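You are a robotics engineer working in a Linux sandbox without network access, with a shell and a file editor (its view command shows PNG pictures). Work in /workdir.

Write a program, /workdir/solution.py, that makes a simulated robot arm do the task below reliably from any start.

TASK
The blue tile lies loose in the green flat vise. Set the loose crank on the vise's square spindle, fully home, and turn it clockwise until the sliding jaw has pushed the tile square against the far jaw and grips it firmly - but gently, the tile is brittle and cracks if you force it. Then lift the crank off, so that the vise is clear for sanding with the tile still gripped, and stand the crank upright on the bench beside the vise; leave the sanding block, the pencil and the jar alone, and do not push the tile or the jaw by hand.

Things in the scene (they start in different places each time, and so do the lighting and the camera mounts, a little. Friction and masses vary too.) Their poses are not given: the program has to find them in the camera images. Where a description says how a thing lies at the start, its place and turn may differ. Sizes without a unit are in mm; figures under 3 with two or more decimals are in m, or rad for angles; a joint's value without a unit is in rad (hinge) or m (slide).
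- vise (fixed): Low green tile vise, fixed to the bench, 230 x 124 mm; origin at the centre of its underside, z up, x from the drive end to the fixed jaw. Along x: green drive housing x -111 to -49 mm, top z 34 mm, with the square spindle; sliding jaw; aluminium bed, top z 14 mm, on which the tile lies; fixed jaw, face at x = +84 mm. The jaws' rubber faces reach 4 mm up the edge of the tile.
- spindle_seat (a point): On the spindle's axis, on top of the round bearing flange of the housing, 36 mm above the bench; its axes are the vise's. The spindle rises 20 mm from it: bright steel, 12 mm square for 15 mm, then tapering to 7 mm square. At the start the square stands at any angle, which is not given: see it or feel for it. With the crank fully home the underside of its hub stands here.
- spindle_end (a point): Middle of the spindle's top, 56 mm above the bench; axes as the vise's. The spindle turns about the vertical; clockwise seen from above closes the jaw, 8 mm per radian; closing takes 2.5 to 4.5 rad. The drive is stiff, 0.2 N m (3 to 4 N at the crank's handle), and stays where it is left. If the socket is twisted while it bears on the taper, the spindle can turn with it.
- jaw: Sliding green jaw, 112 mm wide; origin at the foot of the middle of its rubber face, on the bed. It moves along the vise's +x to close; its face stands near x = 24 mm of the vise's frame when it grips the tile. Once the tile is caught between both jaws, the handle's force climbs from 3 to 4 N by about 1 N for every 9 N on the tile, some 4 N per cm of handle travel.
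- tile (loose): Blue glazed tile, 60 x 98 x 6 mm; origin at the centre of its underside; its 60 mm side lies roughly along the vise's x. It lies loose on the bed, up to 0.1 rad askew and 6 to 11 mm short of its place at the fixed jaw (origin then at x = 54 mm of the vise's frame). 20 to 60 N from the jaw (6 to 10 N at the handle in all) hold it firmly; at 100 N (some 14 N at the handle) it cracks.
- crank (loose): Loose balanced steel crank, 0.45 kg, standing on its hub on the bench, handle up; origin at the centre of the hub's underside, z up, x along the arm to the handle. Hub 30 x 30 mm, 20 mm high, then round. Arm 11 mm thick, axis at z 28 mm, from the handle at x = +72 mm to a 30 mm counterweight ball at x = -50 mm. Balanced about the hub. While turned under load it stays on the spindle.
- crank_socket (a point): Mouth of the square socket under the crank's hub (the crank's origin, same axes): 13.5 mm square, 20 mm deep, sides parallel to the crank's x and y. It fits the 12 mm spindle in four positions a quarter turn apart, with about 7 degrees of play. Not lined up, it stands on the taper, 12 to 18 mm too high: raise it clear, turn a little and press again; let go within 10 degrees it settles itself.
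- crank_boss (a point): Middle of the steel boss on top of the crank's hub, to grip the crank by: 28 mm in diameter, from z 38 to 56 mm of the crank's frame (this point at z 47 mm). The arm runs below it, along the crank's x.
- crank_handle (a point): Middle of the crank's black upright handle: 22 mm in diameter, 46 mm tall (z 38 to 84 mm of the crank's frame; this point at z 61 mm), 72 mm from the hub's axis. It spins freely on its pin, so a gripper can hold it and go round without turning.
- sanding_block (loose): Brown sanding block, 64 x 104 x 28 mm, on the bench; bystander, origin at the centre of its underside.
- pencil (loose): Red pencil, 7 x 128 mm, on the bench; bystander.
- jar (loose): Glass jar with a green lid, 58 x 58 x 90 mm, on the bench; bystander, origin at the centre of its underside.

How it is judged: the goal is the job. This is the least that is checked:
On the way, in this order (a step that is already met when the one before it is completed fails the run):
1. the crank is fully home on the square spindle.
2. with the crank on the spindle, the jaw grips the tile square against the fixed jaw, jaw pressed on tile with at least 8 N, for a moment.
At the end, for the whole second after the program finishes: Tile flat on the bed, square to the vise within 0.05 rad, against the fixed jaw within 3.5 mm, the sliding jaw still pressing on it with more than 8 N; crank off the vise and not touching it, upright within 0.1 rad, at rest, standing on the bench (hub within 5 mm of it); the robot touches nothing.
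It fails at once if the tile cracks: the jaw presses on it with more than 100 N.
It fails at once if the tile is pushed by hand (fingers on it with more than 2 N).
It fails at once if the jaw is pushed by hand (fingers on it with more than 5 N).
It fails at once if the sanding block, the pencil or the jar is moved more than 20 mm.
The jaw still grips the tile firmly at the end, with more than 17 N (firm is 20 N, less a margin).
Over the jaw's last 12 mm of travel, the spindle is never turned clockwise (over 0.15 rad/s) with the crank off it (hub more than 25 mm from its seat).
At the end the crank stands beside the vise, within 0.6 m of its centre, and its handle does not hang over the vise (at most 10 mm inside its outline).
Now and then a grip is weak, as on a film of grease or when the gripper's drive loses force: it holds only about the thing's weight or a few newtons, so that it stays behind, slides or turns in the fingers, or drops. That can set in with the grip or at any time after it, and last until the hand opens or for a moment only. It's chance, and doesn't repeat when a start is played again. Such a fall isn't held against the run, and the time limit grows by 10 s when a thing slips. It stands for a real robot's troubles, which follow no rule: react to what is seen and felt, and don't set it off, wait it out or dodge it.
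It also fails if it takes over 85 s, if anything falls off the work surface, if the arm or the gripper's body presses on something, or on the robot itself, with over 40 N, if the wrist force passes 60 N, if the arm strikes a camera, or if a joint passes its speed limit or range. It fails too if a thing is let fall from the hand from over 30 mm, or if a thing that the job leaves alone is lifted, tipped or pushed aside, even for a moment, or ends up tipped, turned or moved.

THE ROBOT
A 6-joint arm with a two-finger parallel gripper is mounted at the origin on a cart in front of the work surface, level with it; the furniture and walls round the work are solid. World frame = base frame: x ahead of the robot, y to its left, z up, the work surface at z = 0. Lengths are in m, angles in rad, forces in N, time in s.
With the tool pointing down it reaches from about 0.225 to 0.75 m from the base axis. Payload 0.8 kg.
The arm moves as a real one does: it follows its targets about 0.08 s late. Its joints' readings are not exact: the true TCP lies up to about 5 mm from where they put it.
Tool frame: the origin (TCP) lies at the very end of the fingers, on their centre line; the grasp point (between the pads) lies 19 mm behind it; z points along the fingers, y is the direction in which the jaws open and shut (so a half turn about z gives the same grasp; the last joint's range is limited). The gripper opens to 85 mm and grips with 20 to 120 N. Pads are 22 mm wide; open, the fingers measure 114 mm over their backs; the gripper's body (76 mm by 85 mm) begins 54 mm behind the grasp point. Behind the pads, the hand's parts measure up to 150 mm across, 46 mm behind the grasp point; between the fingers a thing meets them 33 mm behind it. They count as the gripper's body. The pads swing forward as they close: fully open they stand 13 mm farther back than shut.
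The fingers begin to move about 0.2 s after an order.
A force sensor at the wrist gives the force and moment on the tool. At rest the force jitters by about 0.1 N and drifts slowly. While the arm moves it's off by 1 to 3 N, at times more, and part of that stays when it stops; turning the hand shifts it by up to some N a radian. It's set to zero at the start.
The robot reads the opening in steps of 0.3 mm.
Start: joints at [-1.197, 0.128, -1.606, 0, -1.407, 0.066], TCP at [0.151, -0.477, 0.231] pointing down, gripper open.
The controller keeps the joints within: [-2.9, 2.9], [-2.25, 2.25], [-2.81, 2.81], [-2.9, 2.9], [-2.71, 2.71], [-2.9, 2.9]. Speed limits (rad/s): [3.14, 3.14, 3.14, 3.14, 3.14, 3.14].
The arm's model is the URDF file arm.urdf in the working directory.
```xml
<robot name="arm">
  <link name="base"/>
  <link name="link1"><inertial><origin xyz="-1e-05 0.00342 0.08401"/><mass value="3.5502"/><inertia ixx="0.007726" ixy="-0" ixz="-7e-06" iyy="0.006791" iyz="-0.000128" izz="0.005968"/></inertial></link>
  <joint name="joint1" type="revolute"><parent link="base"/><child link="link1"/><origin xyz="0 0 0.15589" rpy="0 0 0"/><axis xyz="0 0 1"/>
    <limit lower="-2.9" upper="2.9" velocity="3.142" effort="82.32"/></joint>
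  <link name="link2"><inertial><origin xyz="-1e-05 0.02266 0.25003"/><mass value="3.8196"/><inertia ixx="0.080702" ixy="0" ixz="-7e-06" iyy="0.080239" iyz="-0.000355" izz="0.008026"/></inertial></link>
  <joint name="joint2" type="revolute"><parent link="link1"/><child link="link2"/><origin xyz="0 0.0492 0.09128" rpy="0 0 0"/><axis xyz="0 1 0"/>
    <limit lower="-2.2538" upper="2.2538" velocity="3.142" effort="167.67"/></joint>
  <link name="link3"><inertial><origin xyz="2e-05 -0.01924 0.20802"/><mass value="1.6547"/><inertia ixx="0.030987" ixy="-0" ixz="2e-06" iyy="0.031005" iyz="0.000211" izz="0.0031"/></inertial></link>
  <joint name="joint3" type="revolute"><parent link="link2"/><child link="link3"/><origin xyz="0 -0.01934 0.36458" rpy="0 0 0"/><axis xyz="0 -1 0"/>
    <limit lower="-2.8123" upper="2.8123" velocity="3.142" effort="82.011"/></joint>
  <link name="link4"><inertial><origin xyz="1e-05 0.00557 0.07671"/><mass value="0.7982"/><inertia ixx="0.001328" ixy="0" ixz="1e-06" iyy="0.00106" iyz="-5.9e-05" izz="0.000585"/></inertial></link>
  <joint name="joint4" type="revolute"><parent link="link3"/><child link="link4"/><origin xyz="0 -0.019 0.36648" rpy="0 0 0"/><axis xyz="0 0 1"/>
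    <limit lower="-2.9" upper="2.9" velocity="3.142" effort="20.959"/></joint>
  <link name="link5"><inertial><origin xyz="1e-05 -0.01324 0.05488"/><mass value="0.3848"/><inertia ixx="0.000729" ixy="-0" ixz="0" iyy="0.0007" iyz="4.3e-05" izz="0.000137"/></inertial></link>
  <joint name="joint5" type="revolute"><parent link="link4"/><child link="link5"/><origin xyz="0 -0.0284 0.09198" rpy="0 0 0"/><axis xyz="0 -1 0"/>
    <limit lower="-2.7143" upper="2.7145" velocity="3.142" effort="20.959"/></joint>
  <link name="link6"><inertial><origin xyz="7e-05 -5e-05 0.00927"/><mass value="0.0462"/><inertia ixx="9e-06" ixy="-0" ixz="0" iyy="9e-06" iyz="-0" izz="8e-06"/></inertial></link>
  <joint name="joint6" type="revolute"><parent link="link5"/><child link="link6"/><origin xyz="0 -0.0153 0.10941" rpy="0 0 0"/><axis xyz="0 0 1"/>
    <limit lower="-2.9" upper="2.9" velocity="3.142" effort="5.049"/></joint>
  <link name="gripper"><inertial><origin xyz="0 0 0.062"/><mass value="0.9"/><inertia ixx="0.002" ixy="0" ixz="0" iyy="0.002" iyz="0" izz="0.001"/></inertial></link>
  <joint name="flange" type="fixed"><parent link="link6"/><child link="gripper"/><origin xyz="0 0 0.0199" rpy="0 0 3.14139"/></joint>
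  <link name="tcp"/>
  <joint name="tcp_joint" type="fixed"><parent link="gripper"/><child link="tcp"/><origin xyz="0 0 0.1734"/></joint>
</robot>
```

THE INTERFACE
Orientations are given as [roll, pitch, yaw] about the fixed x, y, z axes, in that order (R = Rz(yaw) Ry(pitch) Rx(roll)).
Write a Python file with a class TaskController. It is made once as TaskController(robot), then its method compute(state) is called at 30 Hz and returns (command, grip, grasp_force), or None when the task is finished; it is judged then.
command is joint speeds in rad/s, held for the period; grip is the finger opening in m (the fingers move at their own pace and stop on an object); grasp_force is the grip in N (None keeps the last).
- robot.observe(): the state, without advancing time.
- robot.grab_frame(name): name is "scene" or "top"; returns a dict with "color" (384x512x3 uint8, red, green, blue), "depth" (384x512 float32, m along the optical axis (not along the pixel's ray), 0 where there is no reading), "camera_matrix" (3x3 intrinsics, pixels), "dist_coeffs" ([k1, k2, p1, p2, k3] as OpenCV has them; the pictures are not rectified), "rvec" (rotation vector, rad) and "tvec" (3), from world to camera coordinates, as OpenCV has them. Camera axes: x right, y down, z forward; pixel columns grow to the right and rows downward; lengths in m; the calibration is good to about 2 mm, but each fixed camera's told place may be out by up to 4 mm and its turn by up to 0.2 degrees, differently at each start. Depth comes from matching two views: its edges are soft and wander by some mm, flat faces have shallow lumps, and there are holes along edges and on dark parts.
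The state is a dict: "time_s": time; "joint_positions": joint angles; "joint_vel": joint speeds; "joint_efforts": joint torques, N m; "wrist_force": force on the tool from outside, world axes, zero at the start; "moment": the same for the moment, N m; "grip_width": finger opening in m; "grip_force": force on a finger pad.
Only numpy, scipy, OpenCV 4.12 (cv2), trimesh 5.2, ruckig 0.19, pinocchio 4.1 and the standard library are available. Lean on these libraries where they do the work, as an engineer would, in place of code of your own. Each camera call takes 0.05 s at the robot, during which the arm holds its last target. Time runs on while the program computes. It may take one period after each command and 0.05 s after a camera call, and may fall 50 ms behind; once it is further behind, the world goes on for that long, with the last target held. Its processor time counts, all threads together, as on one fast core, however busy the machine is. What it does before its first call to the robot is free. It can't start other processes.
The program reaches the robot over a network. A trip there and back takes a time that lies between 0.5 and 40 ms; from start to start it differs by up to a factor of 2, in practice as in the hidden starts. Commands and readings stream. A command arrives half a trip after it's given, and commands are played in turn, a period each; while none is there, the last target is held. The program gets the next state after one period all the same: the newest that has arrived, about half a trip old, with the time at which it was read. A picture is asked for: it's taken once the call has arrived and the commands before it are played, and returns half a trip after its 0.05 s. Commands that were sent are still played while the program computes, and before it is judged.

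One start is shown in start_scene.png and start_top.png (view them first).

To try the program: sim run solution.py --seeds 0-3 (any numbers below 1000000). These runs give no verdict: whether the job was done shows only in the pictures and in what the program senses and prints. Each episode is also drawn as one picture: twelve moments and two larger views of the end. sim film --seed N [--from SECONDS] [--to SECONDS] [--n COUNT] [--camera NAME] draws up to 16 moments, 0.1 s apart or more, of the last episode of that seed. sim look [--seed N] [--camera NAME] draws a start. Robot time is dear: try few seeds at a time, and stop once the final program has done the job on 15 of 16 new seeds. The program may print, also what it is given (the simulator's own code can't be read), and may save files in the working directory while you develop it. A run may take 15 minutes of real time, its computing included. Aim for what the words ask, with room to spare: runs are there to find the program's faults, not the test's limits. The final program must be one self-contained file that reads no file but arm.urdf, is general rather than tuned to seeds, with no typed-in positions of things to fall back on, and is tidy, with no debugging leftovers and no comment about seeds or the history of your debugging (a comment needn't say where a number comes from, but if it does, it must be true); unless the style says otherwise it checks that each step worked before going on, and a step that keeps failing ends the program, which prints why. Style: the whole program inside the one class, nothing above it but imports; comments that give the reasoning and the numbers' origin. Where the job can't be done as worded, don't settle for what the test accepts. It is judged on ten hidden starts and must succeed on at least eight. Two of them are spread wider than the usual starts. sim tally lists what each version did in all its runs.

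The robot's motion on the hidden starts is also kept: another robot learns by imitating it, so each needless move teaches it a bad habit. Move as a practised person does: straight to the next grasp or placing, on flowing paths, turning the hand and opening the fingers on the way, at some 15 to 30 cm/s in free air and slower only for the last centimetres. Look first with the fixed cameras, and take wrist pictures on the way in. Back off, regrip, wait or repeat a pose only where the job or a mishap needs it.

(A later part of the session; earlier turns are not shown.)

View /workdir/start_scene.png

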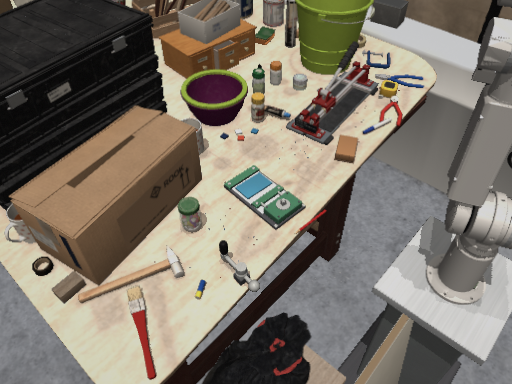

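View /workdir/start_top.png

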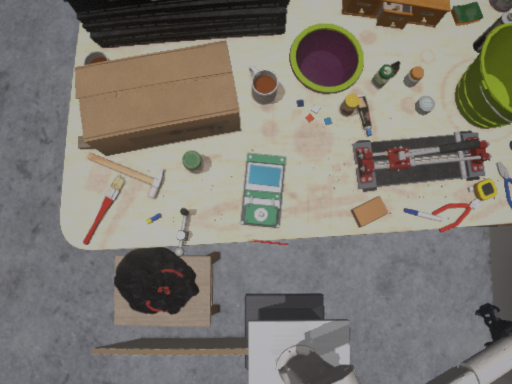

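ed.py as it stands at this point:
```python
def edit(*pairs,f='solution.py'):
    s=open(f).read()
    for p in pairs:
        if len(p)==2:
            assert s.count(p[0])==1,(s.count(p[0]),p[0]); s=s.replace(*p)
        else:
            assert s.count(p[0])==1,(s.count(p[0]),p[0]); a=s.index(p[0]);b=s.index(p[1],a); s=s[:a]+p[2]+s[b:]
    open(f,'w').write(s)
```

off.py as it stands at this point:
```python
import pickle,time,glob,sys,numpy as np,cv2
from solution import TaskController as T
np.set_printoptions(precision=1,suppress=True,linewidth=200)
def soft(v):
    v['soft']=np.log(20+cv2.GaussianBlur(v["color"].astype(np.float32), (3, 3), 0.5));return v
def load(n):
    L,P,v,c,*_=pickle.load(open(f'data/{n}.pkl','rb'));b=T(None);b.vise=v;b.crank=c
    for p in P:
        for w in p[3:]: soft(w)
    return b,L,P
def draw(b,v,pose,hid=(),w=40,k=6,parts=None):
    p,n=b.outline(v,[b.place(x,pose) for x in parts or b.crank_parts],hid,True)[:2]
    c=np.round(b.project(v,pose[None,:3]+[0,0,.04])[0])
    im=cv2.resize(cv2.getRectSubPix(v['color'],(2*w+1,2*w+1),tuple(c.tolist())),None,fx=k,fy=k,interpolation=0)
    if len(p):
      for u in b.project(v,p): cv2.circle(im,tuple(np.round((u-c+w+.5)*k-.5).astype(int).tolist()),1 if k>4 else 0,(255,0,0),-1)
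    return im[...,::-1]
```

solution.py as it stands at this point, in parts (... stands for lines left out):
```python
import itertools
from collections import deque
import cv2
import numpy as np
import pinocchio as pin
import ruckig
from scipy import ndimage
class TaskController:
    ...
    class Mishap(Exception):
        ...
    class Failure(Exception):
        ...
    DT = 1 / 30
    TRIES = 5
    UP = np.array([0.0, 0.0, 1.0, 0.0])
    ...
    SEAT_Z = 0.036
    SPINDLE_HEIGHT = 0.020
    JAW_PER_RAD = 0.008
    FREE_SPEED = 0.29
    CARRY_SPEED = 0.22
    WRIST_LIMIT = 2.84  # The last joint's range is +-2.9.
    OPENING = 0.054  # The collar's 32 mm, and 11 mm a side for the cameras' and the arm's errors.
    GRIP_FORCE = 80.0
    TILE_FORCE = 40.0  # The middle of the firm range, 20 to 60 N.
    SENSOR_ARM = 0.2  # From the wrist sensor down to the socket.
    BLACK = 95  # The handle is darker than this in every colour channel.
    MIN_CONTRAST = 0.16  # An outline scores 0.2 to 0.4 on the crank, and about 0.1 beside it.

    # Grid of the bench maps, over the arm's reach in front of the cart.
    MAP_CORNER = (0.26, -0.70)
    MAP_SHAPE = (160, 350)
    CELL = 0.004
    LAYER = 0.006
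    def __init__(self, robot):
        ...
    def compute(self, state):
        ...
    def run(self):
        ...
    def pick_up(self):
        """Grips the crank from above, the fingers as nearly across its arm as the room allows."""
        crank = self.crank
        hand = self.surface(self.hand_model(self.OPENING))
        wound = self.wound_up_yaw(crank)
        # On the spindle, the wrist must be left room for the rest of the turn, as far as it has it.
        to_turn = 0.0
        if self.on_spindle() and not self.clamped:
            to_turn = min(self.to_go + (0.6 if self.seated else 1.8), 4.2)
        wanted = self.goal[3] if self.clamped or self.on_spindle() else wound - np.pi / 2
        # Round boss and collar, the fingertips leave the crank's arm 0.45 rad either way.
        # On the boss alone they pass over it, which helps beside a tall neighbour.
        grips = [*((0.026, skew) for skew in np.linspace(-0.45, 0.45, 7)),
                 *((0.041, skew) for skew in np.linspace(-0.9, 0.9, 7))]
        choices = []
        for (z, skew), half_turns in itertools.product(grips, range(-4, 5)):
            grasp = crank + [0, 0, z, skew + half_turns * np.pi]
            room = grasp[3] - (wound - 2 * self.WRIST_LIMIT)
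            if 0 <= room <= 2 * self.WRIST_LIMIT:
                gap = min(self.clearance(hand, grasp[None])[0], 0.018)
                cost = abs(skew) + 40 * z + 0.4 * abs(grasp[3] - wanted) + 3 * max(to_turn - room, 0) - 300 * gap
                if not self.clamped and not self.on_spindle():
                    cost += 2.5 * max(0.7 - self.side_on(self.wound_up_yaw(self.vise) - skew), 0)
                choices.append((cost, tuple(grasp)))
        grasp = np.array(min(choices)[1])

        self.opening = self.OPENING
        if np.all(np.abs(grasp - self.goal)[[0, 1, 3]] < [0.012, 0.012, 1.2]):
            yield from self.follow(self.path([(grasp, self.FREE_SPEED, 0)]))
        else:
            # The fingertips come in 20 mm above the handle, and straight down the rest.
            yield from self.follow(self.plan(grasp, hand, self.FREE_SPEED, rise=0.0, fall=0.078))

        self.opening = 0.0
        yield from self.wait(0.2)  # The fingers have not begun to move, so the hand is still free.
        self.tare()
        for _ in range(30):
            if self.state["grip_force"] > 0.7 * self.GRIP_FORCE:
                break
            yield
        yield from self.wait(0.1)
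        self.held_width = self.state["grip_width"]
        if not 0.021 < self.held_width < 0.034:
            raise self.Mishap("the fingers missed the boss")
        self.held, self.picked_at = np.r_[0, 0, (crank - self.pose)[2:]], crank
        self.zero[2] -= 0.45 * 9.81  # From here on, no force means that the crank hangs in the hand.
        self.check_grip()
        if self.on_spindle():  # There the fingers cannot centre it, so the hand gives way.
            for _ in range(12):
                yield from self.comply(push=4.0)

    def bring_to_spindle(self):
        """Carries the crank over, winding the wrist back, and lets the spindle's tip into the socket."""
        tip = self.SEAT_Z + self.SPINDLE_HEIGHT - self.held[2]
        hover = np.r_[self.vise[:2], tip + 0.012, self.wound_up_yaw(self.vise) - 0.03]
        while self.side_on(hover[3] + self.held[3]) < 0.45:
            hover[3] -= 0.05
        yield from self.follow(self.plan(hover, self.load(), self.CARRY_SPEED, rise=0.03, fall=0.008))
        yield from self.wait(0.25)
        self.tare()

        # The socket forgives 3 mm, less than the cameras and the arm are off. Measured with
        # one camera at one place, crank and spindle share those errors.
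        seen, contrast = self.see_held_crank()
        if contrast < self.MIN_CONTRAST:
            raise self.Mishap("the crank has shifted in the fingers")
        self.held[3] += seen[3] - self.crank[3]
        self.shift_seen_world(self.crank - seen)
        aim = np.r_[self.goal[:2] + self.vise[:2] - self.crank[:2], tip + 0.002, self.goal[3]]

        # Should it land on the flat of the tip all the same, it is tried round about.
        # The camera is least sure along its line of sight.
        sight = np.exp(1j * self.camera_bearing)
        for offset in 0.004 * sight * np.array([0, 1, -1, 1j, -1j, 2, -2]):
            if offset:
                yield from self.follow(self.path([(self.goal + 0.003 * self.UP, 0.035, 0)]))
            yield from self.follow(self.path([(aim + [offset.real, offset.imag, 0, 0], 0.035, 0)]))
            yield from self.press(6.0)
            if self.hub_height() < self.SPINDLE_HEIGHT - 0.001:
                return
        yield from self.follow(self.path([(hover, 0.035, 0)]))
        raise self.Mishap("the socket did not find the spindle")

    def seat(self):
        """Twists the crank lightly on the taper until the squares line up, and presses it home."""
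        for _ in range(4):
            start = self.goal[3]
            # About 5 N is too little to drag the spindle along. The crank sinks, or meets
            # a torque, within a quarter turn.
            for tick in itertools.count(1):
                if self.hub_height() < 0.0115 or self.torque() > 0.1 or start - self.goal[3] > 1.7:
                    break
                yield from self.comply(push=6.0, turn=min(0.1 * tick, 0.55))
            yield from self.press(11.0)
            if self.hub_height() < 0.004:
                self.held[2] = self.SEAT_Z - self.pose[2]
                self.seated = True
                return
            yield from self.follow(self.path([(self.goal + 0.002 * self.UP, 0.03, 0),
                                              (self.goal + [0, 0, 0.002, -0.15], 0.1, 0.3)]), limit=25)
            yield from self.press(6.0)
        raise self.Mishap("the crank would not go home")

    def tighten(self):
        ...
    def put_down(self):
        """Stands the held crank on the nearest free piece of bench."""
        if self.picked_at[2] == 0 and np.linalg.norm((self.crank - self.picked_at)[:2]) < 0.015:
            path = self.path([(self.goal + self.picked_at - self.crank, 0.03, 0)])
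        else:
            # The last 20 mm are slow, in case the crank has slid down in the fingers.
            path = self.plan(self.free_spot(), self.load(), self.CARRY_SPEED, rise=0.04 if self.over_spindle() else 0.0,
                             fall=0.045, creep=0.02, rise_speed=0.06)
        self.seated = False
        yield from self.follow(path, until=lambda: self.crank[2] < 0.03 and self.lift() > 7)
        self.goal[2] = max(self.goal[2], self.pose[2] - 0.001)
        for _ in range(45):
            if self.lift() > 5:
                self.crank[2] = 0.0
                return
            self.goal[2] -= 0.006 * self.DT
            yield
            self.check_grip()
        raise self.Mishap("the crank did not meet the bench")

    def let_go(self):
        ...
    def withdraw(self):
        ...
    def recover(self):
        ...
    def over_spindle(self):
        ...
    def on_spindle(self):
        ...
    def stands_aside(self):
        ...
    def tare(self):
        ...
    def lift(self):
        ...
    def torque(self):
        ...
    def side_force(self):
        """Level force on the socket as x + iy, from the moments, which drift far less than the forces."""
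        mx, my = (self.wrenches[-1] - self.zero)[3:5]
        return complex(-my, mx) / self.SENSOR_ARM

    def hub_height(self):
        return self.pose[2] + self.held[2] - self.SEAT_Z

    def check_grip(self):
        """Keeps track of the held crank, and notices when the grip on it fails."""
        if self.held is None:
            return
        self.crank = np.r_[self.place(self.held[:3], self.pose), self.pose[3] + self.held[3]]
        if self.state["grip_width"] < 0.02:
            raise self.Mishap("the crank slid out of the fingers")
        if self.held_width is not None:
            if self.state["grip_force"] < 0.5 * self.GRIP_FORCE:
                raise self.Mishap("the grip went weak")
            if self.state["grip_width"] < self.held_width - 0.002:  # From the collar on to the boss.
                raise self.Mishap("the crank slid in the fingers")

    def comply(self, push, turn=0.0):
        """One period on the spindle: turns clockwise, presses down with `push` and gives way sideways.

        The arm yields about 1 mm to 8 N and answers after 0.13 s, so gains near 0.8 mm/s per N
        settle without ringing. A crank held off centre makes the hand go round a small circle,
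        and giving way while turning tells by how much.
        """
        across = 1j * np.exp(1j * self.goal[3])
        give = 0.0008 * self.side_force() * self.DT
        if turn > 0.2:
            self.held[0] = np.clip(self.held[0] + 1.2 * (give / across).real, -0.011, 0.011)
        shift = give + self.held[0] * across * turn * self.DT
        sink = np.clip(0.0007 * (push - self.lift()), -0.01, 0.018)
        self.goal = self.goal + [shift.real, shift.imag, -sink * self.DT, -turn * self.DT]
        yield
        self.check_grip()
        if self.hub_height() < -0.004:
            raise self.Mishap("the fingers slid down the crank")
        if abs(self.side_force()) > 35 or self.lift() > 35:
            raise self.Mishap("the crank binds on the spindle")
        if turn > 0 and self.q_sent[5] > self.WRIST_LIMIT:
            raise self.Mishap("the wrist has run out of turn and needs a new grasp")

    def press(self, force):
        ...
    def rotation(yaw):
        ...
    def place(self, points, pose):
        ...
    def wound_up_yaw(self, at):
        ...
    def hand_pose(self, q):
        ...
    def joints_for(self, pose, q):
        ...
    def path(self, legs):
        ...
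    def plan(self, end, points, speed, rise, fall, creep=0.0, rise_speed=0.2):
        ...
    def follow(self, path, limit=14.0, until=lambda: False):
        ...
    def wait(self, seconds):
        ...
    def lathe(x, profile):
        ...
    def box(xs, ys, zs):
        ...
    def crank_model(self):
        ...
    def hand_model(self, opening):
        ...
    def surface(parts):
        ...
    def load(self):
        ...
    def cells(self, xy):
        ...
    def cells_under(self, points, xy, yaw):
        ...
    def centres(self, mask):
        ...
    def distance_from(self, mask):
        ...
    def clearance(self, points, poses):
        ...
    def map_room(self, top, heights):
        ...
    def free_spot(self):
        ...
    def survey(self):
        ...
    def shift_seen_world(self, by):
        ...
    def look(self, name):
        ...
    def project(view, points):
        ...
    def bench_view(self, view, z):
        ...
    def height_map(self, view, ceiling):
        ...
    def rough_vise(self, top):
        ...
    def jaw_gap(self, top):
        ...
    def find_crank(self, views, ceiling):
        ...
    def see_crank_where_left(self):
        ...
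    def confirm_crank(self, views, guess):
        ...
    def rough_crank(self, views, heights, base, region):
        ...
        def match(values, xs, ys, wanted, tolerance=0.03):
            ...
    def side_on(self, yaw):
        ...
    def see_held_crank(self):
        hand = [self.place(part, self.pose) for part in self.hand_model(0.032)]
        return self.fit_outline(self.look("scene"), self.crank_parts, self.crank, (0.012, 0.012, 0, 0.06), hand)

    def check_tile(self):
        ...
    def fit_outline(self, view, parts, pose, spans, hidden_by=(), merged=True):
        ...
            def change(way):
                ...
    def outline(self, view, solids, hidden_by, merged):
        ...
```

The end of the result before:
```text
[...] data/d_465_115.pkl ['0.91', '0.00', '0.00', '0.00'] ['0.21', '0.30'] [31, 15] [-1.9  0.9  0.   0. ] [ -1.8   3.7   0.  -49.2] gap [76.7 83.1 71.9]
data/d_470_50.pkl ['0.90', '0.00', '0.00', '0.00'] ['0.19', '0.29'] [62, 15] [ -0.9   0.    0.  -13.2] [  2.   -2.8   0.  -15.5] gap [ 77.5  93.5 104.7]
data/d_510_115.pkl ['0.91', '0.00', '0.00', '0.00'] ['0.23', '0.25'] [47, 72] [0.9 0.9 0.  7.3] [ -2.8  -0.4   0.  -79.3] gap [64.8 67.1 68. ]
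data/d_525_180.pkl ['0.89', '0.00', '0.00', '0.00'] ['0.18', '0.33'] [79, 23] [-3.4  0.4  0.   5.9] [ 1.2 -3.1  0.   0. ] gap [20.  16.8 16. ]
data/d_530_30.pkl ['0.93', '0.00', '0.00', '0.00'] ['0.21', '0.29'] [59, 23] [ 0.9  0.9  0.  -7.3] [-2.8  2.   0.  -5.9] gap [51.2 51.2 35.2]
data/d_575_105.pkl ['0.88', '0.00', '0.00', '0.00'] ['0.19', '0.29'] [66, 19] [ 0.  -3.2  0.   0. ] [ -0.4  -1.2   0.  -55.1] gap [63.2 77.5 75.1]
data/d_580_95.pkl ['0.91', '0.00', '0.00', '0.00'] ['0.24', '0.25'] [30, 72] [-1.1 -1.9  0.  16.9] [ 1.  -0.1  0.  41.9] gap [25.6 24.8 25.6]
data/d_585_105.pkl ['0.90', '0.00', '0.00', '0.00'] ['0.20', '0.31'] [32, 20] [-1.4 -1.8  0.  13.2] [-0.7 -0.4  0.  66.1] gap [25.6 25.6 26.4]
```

```bash
cd /workdir; python - <<'E'
from ed import edit
edit(("BLACK = 95","BLACK = 100"),
('''            yield from self.follow(self.plan(grasp, hand, self.FREE_SPEED, rise=0.0, fall=0.078))''',
'''            above = crank[2] + 0.104
            yield from self.follow(self.plan(grasp, hand, self.FREE_SPEED,
                                             rise=max(above - self.goal[2], 0), fall=above - grasp[2]))'''))
E
cat > inj.txt <<'E'

_Log = TaskController
class TaskController(_Log):
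    PRE='i'; t0=None; over=False; on=False
    def mode(s):
        k=min(MODES,key=lambda k:np.linalg.norm(np.array(k)-s.v0[:2]*1e3)); return MODES[k]
    def survey(s):
        super().survey(); s.v0=s.vise.copy(); print('MODE',s.mode())
    def clearance(s,p,poses):
        r=super().clearance(p,poses)
        return r*0 if s.mode()[0]=='high' and len(poses)==1 and poses[0,2]<.03 else r
    def see_held_crank(s):
        p,q=super().see_held_crank()
        if s.mode()[0]=='aim' and not s.over: p[:2]+=s.mode()[1]; s.over=True
        return p,q
    def side_on(s,yaw):
        if s.mode()[0]=='wrist' and s.held is not None and yaw-s.held[3]>s.wound_up_yaw(s.vise)-2.8: return 0
        return super().side_on(yaw)
    def compute(s,state):
        if s.on and s.mode()[2] and state['grip_width']>.02:
            state=dict(state,grip_force=79.,grip_width=s.w)
        return super().compute(state)
    def inject(s,state,out):
        m=s.mode(); t=state['time_s']
        if s.t0 is None and s.last.startswith(m[0]): s.t0=t
        if s.t0 is not None and not s.over and t>s.t0+m[1]:
            if not s.on: s.on=True; s.w=state['grip_width']; s.z=s.pose[2]; print('inject %.1f'%t)
            if s.pose[2]>s.z+.009: s.w=.024
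            if out[1]>.04 or t>s.t0+m[1]+m[3] or s.pose[2]>s.z+.03: s.over=True; s.on=False
            else: return out[0],.033,out[2]
        return out
E
(cat solution.py wrap.txt; echo "MODES={(472,-8):('high',),(564,12):('seat',.5,False,99),(527,80):('seat',.5,True,99),(460,66):('tigh',1.5,False,99),(590,56):('tigh',2,True,99),(520,52):('put_',0,True,99),(515,-40):('wrist',),(485,60):('aim',(.003,-.0045)),(573,106):('put_',1.9,False,.3),(531,31):('tigh',4.4,False,99)}"; cat inj.txt) > dev_inj.py; sim run dev_inj.py --seeds 0,4,5,7,8,9,10,12,13,17 | grep -v "drawn\|printed" | sed 's/(forces smoothed.*limit)//'
```

```text
seed 0: ran (22.56 s, 0.33 s of it while the program computed)
  peaks : {'wrist_N': 9.05, 'joint_speed': 0.38}
    MODE ('high',)
    vise [472.2  -7.8   0.  286.2] crank [ 596.4  282.6    0.  2187.6] togo 3.94
    held [-0.5  3.3  0.   8.4] q0.25 rel0.60 z-0.042
    10.6 touch h 0.1 [-0.2  0.6]
    10.7 seated q6 -2.82
    16.7 tight togo -0.06 drag 0.192 peak N 40 q6 1.13 wob -2.2 [1.6 3.3]
    Done: the tile is gripped and the crank stands on the bench.
    data/i_470_-10.pkl end [595.9 -88.3   0.    7. ]
seed 4: ran (15.49 s, 0.34 s of it while the program computed)
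  peaks : {'wrist_N': 9.03, 'joint_speed': 0.48}
    MODE ('seat', 0.5, False, 99)
    vise [ 563.7   12.6    0.  -252.7] crank [437.8 388.4   0.  792.7] togo 2.94
    held [-4.8  3.3  0.   3.6] q0.34 rel-0.00 z-0.027
    9.9 touch h 15.9 [ 0.6 -0.5]
    inject 10.5
    At 10.7 s: the grip went weak.
    Stopped: the crank is not to be seen standing upright.
    data/i_565_15.pkl end [ 567.3    8.7   51.2 2497.2]
seed 5: ran (22.67 s, 0.39 s of it while the program computed)
  peaks : {'wrist_N': 7.33, 'joint_speed': 0.65}
    MODE ('seat', 0.5, True, 99)
    vise [ 527.5   79.8    0.  -126.5] crank [ 580.8  246.5    0.  -333.8] togo 4.12
    held [1.5 3.8 0.  9.2] q0.33 rel-3.14 z-0.027
    8.7 touch h 15.3 [0.4 0.4]
    inject 9.2
    12.8 seated q6 -1.19
    At 14.2 s: the crank turns in the fingers.
    14.2 tight togo 3.47 drag 0.000 peak N 35 q6 0.03 wob 0.0 0.0
    At 17.8 s: the fingers missed the boss.
    Stopped: the crank is not to be seen standing upright.
    data/i_525_80.pkl end [  524.3    81.2    36.  -2573.1]
seed 7: ran (26.57 s, 0.38 s of it while the program computed)
  peaks : {'wrist_N': 9.98, 'joint_speed': 0.62}
    MODE ('tigh', 1.5, False, 99)
    vise [ 460.3   66.4    0.  -161. ] crank [  510.1   333.3     0.  -2174.4] togo 2.94
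    held [-1.9  4.8  0.   1.2] q0.25 rel-3.14 z-0.027
    9.8 touch h 16.1 [0.4 0.3]
    13.2 seated q6 -1.73
    inject 14.7
    At 15.0 s: the grip went weak.
    15.0 tight togo 1.44 drag 0.267 peak N 2 q6 -0.09 wob 0.0 0.0
    16.7 touch h 0.0 [0.7 0.4]
    16.9 seated q6 -0.17
    20.7 tight togo -0.12 drag 0.200 peak N 41 q6 1.39 wob 0.0 [  0.9 -18.7]
    Done: the tile is gripped and the crank stands on the bench.
    data/i_460_65.pkl end [  527.2   -87.9     0.  -3598.6]
seed 8: ran (27.4 s, 0.24 s of it while the program computed)
  peaks : {'wrist_N': 11.01, 'joint_speed': 0.55}
    MODE ('tigh', 2, True, 99)
    vise [589.6  56.1   0.  177.3] crank [ 476.8  352.4    0.  -988.7] togo 4.12
    held [ 2.4  2.4  0.  -5.2] q0.27 rel-2.99 z-0.027
    9.4 touch h 15.4 [0.3 0.3]
    12.7 seated q6 -1.49
    inject 14.8
    At 15.5 s: the crank turns in the fingers.
    15.5 tight togo 2.07 drag 0.142 peak N 8 q6 1.08 wob 0.0 0.0
    17.8 touch h 0.0 [0.5 0.9]
    17.9 seated q6 0.11
    21.7 tight togo 0.04 drag 0.288 peak N 41 q6 2.06 wob 0.3 [0.7 4. ]
    Done: the tile is gripped and the crank stands on the bench.
    data/i_590_55.pkl end [  544.    164.5     0.  -5333.4]
seed 9: ran (28.42 s, 0.29 s of it while the program computed)
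  peaks : {'wrist_N': 11.61, 'joint_speed': 0.61}
    MODE ('put_', 0, True, 99)
    vise [520.7  52.1   0.  170.6] crank [  416.5   284.1     0.  -1969.1] togo 4.19
    held [3.9 5.3 0.  2.8] q0.36 rel-3.14 z-0.027
    8.8 touch h 16.4 [0.2 0.2]
    12.5 seated q6 -1.73
    18.4 tight togo 0.02 drag 0.260 peak N 41 q6 2.33 wob -5.0 [  1.5 -23.3]
    inject 18.6
    At 19.1 s: the crank slid in the fingers.
    Done: the tile is gripped and the crank stands on the bench.
    data/i_520_50.pkl end [  481.4   183.7     0.  -5254.4]
seed 10: ran (29.21 s, 0.32 s of it while the program computed)
  peaks : {'wrist_N': 10.89, 'joint_speed': 0.67}
    MODE ('wrist',)
    vise [ 514.8  -39.6    0.  -205.5] crank [  581.4   309.7     0.  -1534.8] togo 3.56
    held [-5.7  5.3  0.  -7.2] q0.26 rel-2.84 z-0.027
    9.6 touch h 16.0 [ 0.6 -0. ]
    13.3 seated q6 0.96
    At 15.3 s: the wrist has run out of turn and needs a new grasp.
    15.3 tight togo 1.81 drag 0.206 peak N 3 q6 2.84 wob 0.0 0.0
    19.7 touch h 0.1 [-4.8  0.3]
    20.0 seated q6 -0.82
    23.3 tight togo 0.10 drag 0.254 peak N 40 q6 0.85 wob -0.3 [ 1.4 11.9]
    Done: the tile is gripped and the crank stands on the bench.
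    data/i_515_-40.pkl end [  540.8   106.8     0.  -7283.6]
seed 12: ran (26.14 s, 0.28 s of it while the program computed)
  peaks : {'wrist_N': 7.19, 'joint_speed': 0.59}
    MODE ('aim', (0.003, -0.0045))
    vise [ 485.    60.5    0.  -194.2] crank [  622.5   273.1     0.  -2794.6] togo 2.75
    held [-1.5  2.9  0.   7.2] q0.25 rel-3.14 z-0.027
    11.7 touch h 16.0 [-0.4  0.5]
    15.6 seated q6 -1.57
    20.4 tight togo -0.07 drag 0.234 peak N 40 q6 1.15 wob -0.2 [ 1.1 30.1]
    Done: the tile is gripped and the crank stands on the bench.
    data/i_485_60.pkl end [  488.1   198.3     0.  -4118. ]
seed 13: ran (23.47 s, 0.36 s of it while the program computed)
  peaks : {'wrist_N': 9.01, 'joint_speed': 0.61}
    MODE ('put_', 1.9, False, 0.3)
    vise [ 573.4  106.5    0.  -143.9] crank [459.3 330.6   0.  468.5] togo 2.88
    held [ -1.3   0.9   0.  -26. ] q0.37 rel-0.00 z-0.027
    9.5 touch h 15.7 [ 0.7 -1.2]
    13.0 seated q6 -1.56
    18.1 tight togo -0.10 drag 0.178 peak N 41 q6 1.33 wob 1.1 [  0.1 -15.4]
    inject 20.1
    At 20.5 s: the grip went weak.
    Done: the tile is gripped and the crank stands on the bench.
    data/i_575_105.pkl end [ 535.3  -10.8    0.  -927.9]
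seed 17: ran (28.88 s, 0.36 s of it while the program computed)
  peaks : {'wrist_N': 11.6, 'joint_speed': 0.39}
    MODE ('tigh', 4.4, False, 99)
    vise [ 531.2   30.6    0.  -176.6] crank [  513.2   370.      0.  -2974.3] togo 3.38
    held [  0.4   2.4   0.  -21.6] q0.39 rel-6.28 z-0.027
    13.2 touch h 15.7 [-1.9 -2.4]
    15.3 seated q6 -2.17
    inject 19.8
    At 20.0 s: the grip went weak.
    20.0 tight togo 0.05 drag 0.254 peak N 41 q6 1.18 wob 0.0 0.0
    21.6 touch h 0.0 [ 1.5 -3.3]
    21.9 seated q6 1.22
    23.2 tight togo -0.05 drag 0.000 peak N 71 q6 1.23 wob -0.4 [ 1.1 -7.3]
    Done: the tile is gripped and the crank stands on the bench.
    data/i_530_30.pkl end [  464.6   126.      0.  -7734.4]
10 run
```

```bash
cd /workdir; cat > t9.py <<'E'
from off import *
r=[]
for n in('i_565_15','i_525_80'):
    b,L,P=load(n);r+=[draw(b,p[3],b.crank) for p in P[-3:-1]]
b,L,P=load('i_530_30');_,t,h,v=P[2];hid=[b.place(p,t) for p in b.hand_model(.032)]
r.append(draw(b,v,t+h+[.0004,.0024,0,-.02],hid))
cv2.imwrite('pics/z.png',np.hstack(r))
for i,l in enumerate(L[:-1]):
    if l['tag']=='bring/press' and L[i+1]['tag']!=l['tag']: print(l['time_s'],(l['pose']+h-[*t[:2],.036,0])[:3]*1e3,l['wrist_force']-l['zero'][:3],l['moment']*5-l['zero'][3:]*5)
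print([(l['pose']+h-[*t[:2],.036,0])[:3]*1e3 for l in L if l['tag']=='tight'][0])
E
python t9.py; python pl.py i_525_80:8:20 i_530_30:7:24
```

View /workdir/pics/z.png

View /workdir/pics/p.png

```text
9.175 [ 0.  -2.5 19.2] [-0.4  0.1  4.4] [ 0.   0.9 -0.1]
10.2417 [-2.7  0.6 20.2] [ 0.1 -0.3 -0.1] [ 0.   0.  -0.1]
11.5083 [ 2.7 -5.6 19.7] [-0.1 -1.2  4.2] [-0.8  0.6 -0.1]
13.175 [-2.5 -4.8 15.8] [ 1.7 -1.   4.2] [-0.3 -1.7 -0.2]
[-0.5 -3.8  0. ]
```

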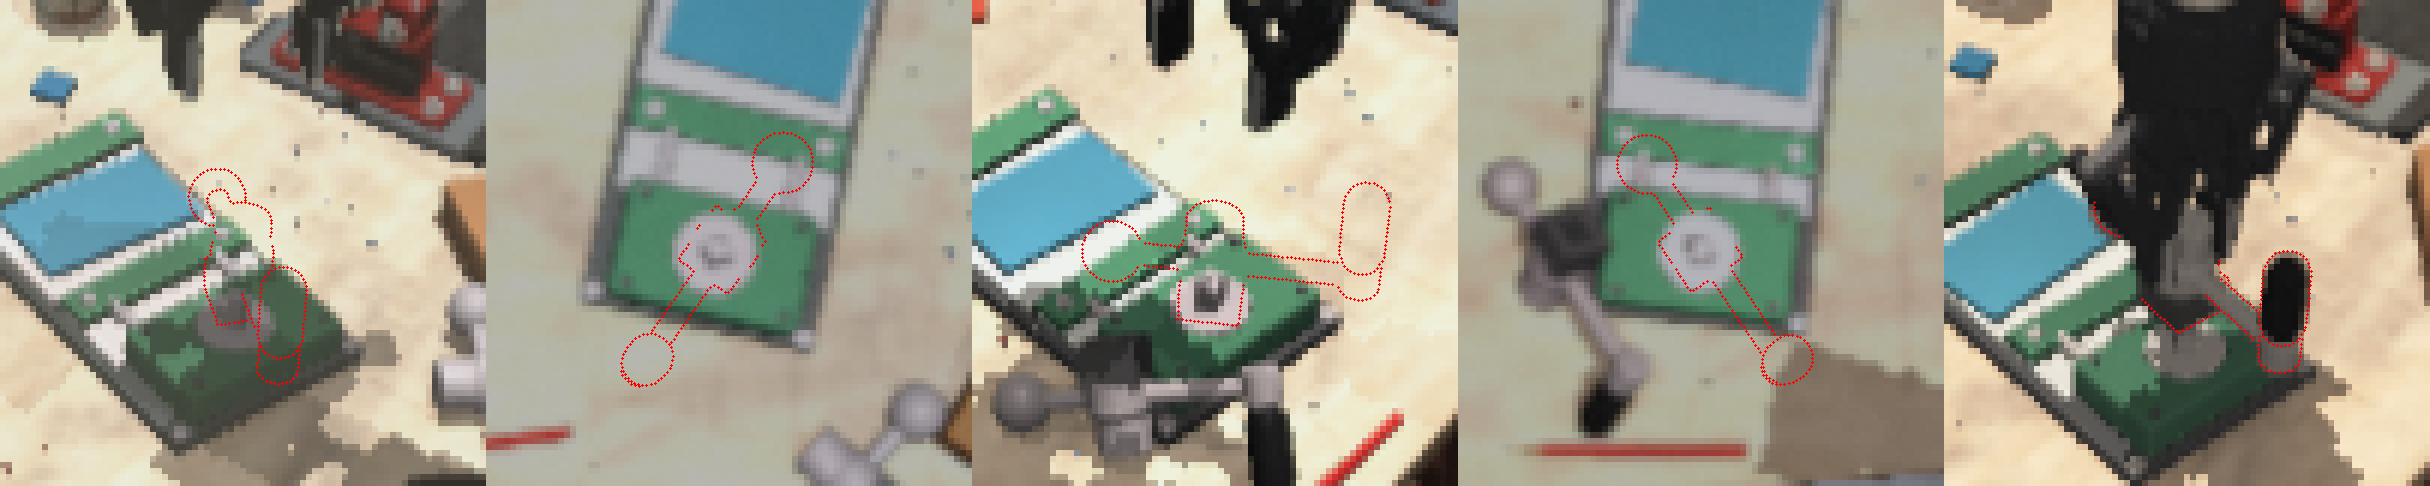

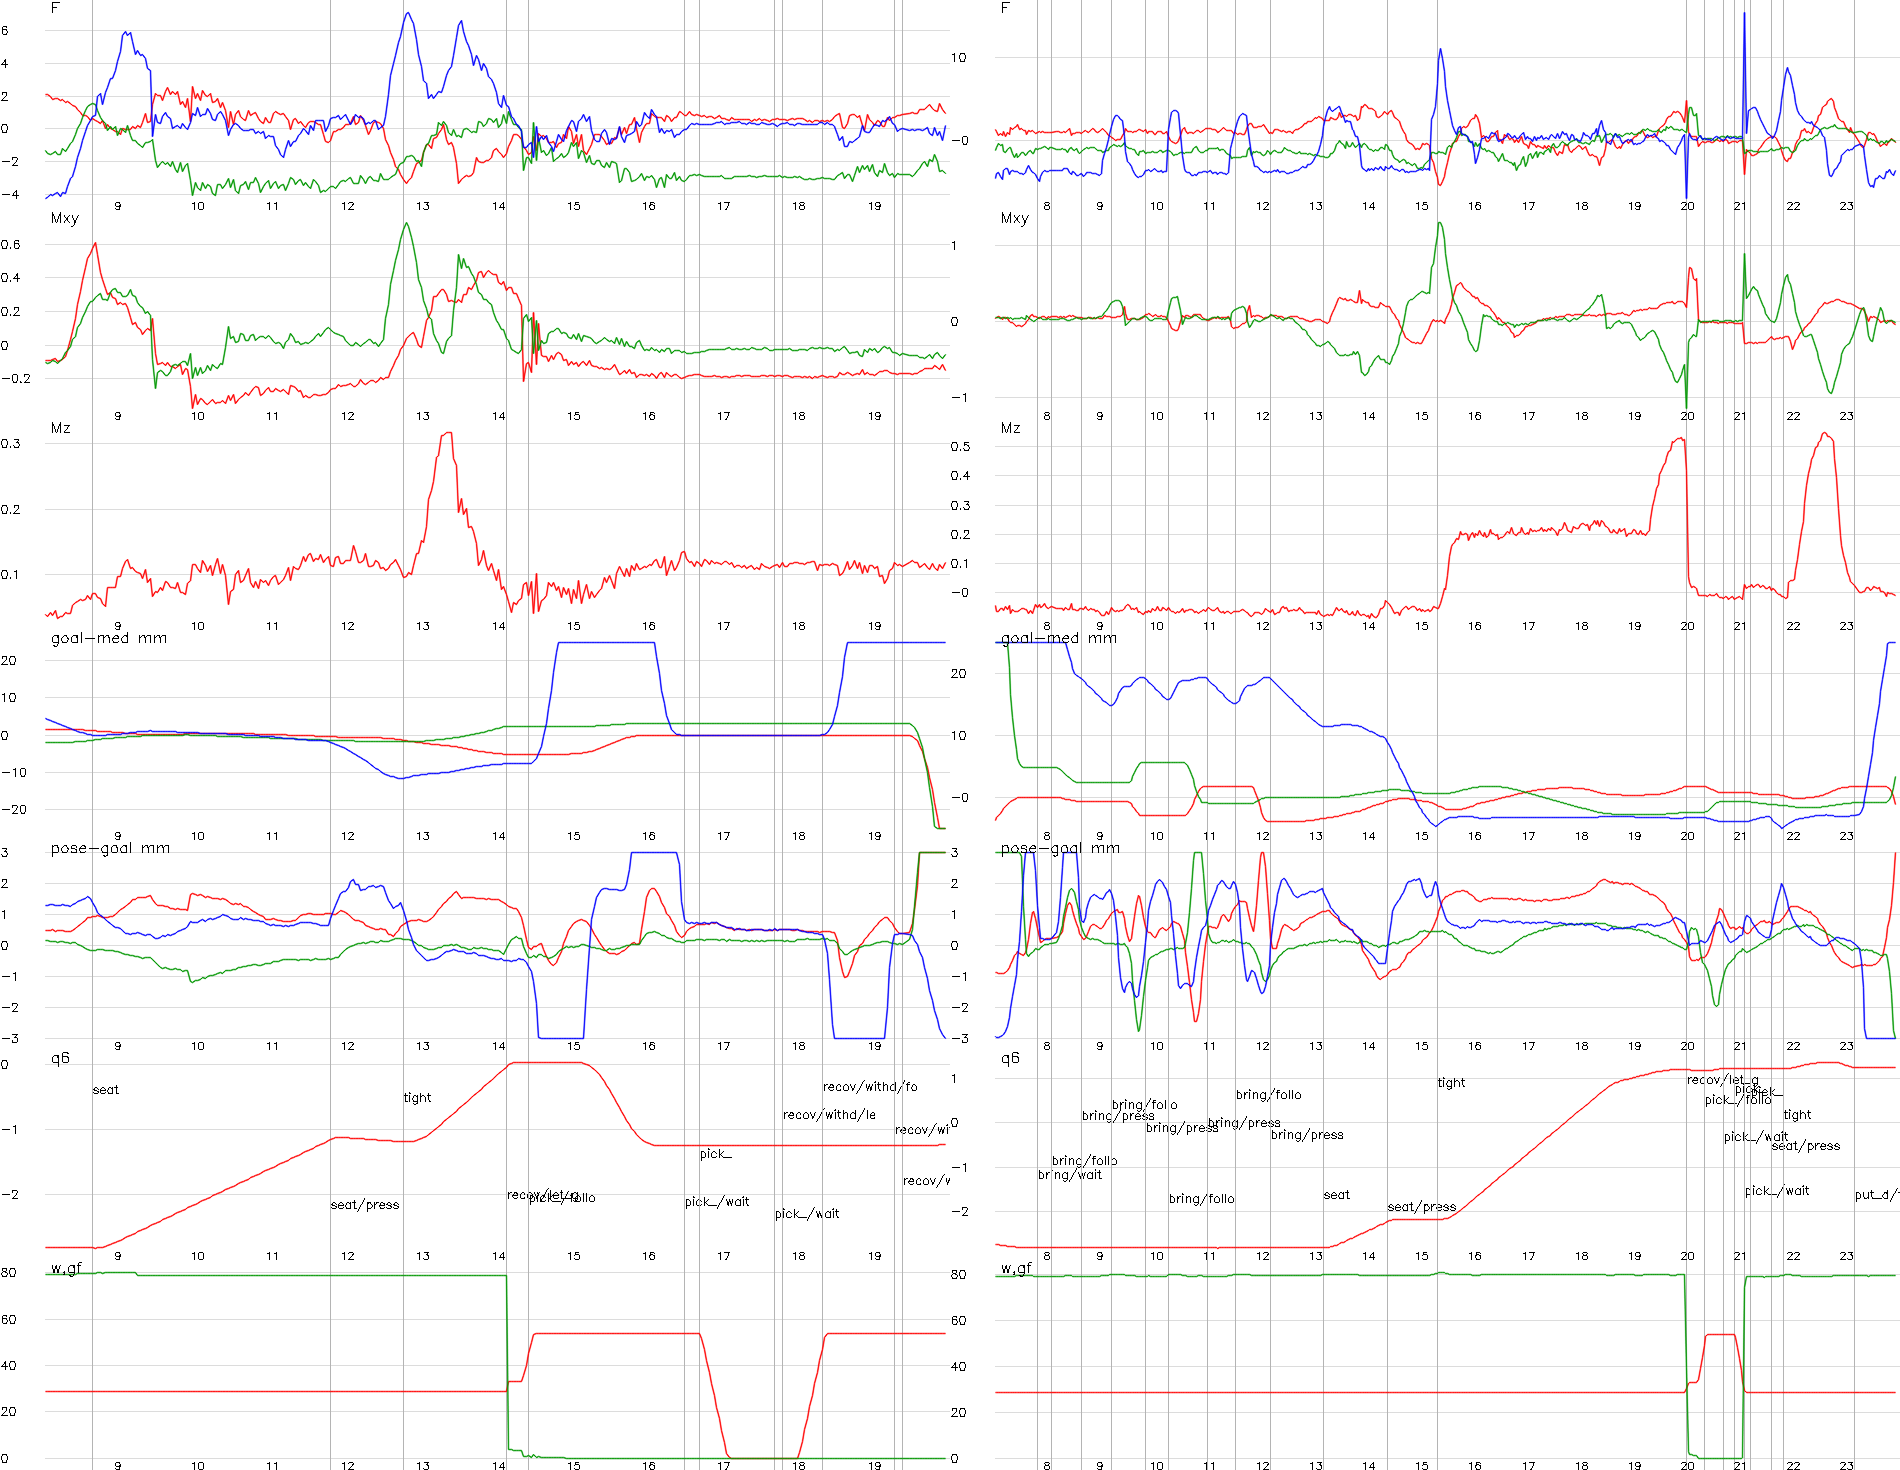

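```bash
cd /workdir; python - <<'E'
from ed import edit
edit(
("(0.012, 0.012, 0, 0.06)","(0.013, 0.013, 0, 0)"),
("        self.held[3] += seen[3] - self.crank[3]\n",""),
('''
        # Should it land on the flat''','''        yield from self.follow(self.path([(hover''','''        yield from self.follow(self.path([(aim, 0.035, 0)]))
        yield from self.press(5.0)

        # Should it land on the flat of the tip all the same, it slides out along a spiral
        # (10 mm/s, turns 3 mm apart) until it drops on to the taper.
        angle = np.sqrt(4 * np.pi * 0.01 * np.arange(0, 5, self.DT) / 0.003)
        for step in np.diff(0.003 * angle / (2 * np.pi) * np.exp(1j * angle)):
            if self.hub_height() < 0.0183:
                return
            self.goal = self.goal + [step.real, step.imag, 0, 0]
            yield from self.comply(push=5.0, give_way=abs(self.side_force()) > 3)
'''),
("def comply(self, push, turn=0.0):","def comply(self, push, turn=0.0, give_way=True):"),
("give = 0.0008 * self.side_force() * self.DT","give = 0.0008 * self.side_force() * self.DT * give_way"),
("self.comply(push=6.0, turn=min(0.1 * tick, 0.55))","self.comply(push=5.0, turn=min(0.1 * tick, 0.55))"),
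("if self.hub_height() < 0.004:","if self.hub_height() < 0.003:"),
("            yield from self.press(6.0)\n","            yield from self.press(5.0)\n"),
('''        self.held_width = self.state["grip_width"]
        if not 0.021 < self.held_width < 0.034:''','''        self.held_width = self.gripped_width()
        if not 0.024 < self.held_width < 0.037:'''),
('''            if self.state["grip_force"] < 0.5 * self.GRIP_FORCE:
''','''            # Let go on the taper, the crank may topple; a weak grip can still steady and turn it there.
            on_taper = self.on_spindle() and not (self.seated or self.clamped)
            if self.state["grip_force"] < 0.5 * self.GRIP_FORCE and not on_taper:
'''),
('''if self.state["grip_width"] < self.held_width - 0.002:''','''if self.gripped_width() < self.held_width - 0.0025:'''),
('''    def check_grip(self):''','''    def gripped_width(self):
        """The opening reads less as the fingers bend: 4 mm less at 80 N than at 10 N."""
        return self.state["grip_width"] + self.state["grip_force"] * 0.004 / 70

    def check_grip(self):'''),
('''        for _ in range(45):
            if self.lift() > 5:''','''        for _ in range(90):
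            if self.lift() > 4:'''),
)
edit(("return out[0],.033,out[2]","return out[0],min(.0318,state['grip_width']-.0002) if not m[2] else .0318,out[2]"),f='inj.txt')
E
(cat solution.py wrap.txt; echo "MODES={(564,12):('seat',.5,False,99),(527,80):('seat',.5,True,99),(485,60):('aim',(.003,-.0035)),(531,31):('none',)}"; cat inj.txt) > dev_inj.py; sed -i "s/min(.0318,state\['grip_width'\]-.0002) if not m\[2\] else .0318/.0318/" dev_inj.py inj.txt; sim run dev_inj.py --seeds 4,5,12,17 | grep -v "drawn\|printed" | sed 's/(forces smoothed.*limit)//'; python pl.py i_565_15:8:20 i_485_60:7:18
```

View /workdir/pics/p.png

```text
seed 4: ran (25.62 s, 0.33 s of it while the program computed)
  peaks : {'wrist_N': 9.02, 'joint_speed': 0.48}
    MODE ('seat', 0.5, False, 99)
    vise [ 563.7   12.6    0.  -252.7] crank [437.8 388.4   0.  792.7] togo 2.94
    held [-4.8  3.1  0.   0. ] q0.34 rel-0.00 z-0.027
    9.9 touch h 16.1 [ 0.5 -0.6]
    inject 10.5
    13.6 seated q6 -1.67
    At 13.6 s: the grip went weak.
    13.6 tight togo 2.94 drag 0.000 peak N 2 q6 -1.67 wob 0.0 0.0
    15.1 touch h 0.0 [-1.4 -1.8]
    15.3 seated q6 -1.66
    19.8 tight togo 0.07 drag 0.189 peak N 40 q6 1.12 wob 1.6 [  0.7 -20.7]
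    Done: the tile is gripped and the crank stands on the bench.
    data/i_565_15.pkl end [  599.3   150.5     0.  -1031.5]
seed 5: ran (28.33 s, 0.33 s of it while the program computed)
  peaks : {'wrist_N': 9.53, 'joint_speed': 0.34}
    MODE ('seat', 0.5, True, 99)
    vise [ 527.5   79.8    0.  -126.5] crank [ 580.8  246.5    0.  -333.8] togo 4.12
    held [1.6 3.6 0.  0. ] q0.33 rel-3.14 z-0.027
    8.7 touch h 15.5 [0.4 0.2]
    inject 9.2
    12.6 seated q6 -1.39
    At 18.5 s: the wrist has run out of turn and needs a new grasp.
    18.5 tight togo -0.06 drag 0.180 peak N 19 q6 2.84 wob 0.0 0.0
    20.6 touch h -0.0 [1.7 1. ]
    20.7 seated q6 2.39
    22.5 tight togo -0.11 drag 0.000 peak N 72 q6 2.55 wob 0.1 [ 2.1 22. ]
    Done: the tile is gripped and the crank stands on the bench.
    data/i_525_80.pkl end [  575.9   -59.8     0.  -5698.7]
seed 12: ran (38.88 s, 0.32 s of it while the program computed)
  peaks : {'wrist_N': 9.57, 'joint_speed': 0.59}
    MODE ('aim', (0.003, -0.0035))
    vise [ 485.    60.5    0.  -194.2] crank [  622.5   273.1     0.  -2794.6] togo 2.75
    held [-1.6  2.6  0.   0. ] q0.25 rel-3.14 z-0.027
    At 14.5 s: the socket did not find the spindle.
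    held [0.  3.6 0.  0. ] q0.24 rel-3.14 z-0.027
    24.2 touch h 15.9 [0.3 0. ]
    28.3 seated q6 -1.56
    33.1 tight togo -0.07 drag 0.253 peak N 39 q6 1.15 wob -3.7 [ 1.1 30.1]
    Done: the tile is gripped and the crank stands on the bench.
    data/i_485_60.pkl end [  486.7   191.7     0.  -4115.9]
seed 17: ran (23.36 s, 0.3 s of it while the program computed)
  peaks : {'wrist_N': 7.87, 'joint_speed': 0.35}
    MODE ('none',)
    vise [ 531.2   30.6    0.  -176.6] crank [  513.2   370.      0.  -2974.3] togo 3.38
    held [1.2 3.6 0.  0. ] q0.38 rel-6.28 z-0.027
    9.6 touch h 15.8 [ 0.4 -1. ]
    12.4 seated q6 -2.15
    17.5 tight togo 0.04 drag 0.271 peak N 41 q6 1.07 wob -2.2 [ 1.1 -7.3]
    Done: the tile is gripped and the crank stands on the bench.
    data/i_530_30.pkl end [  546.3   180.8     0.  -7237.3]
4 run
```

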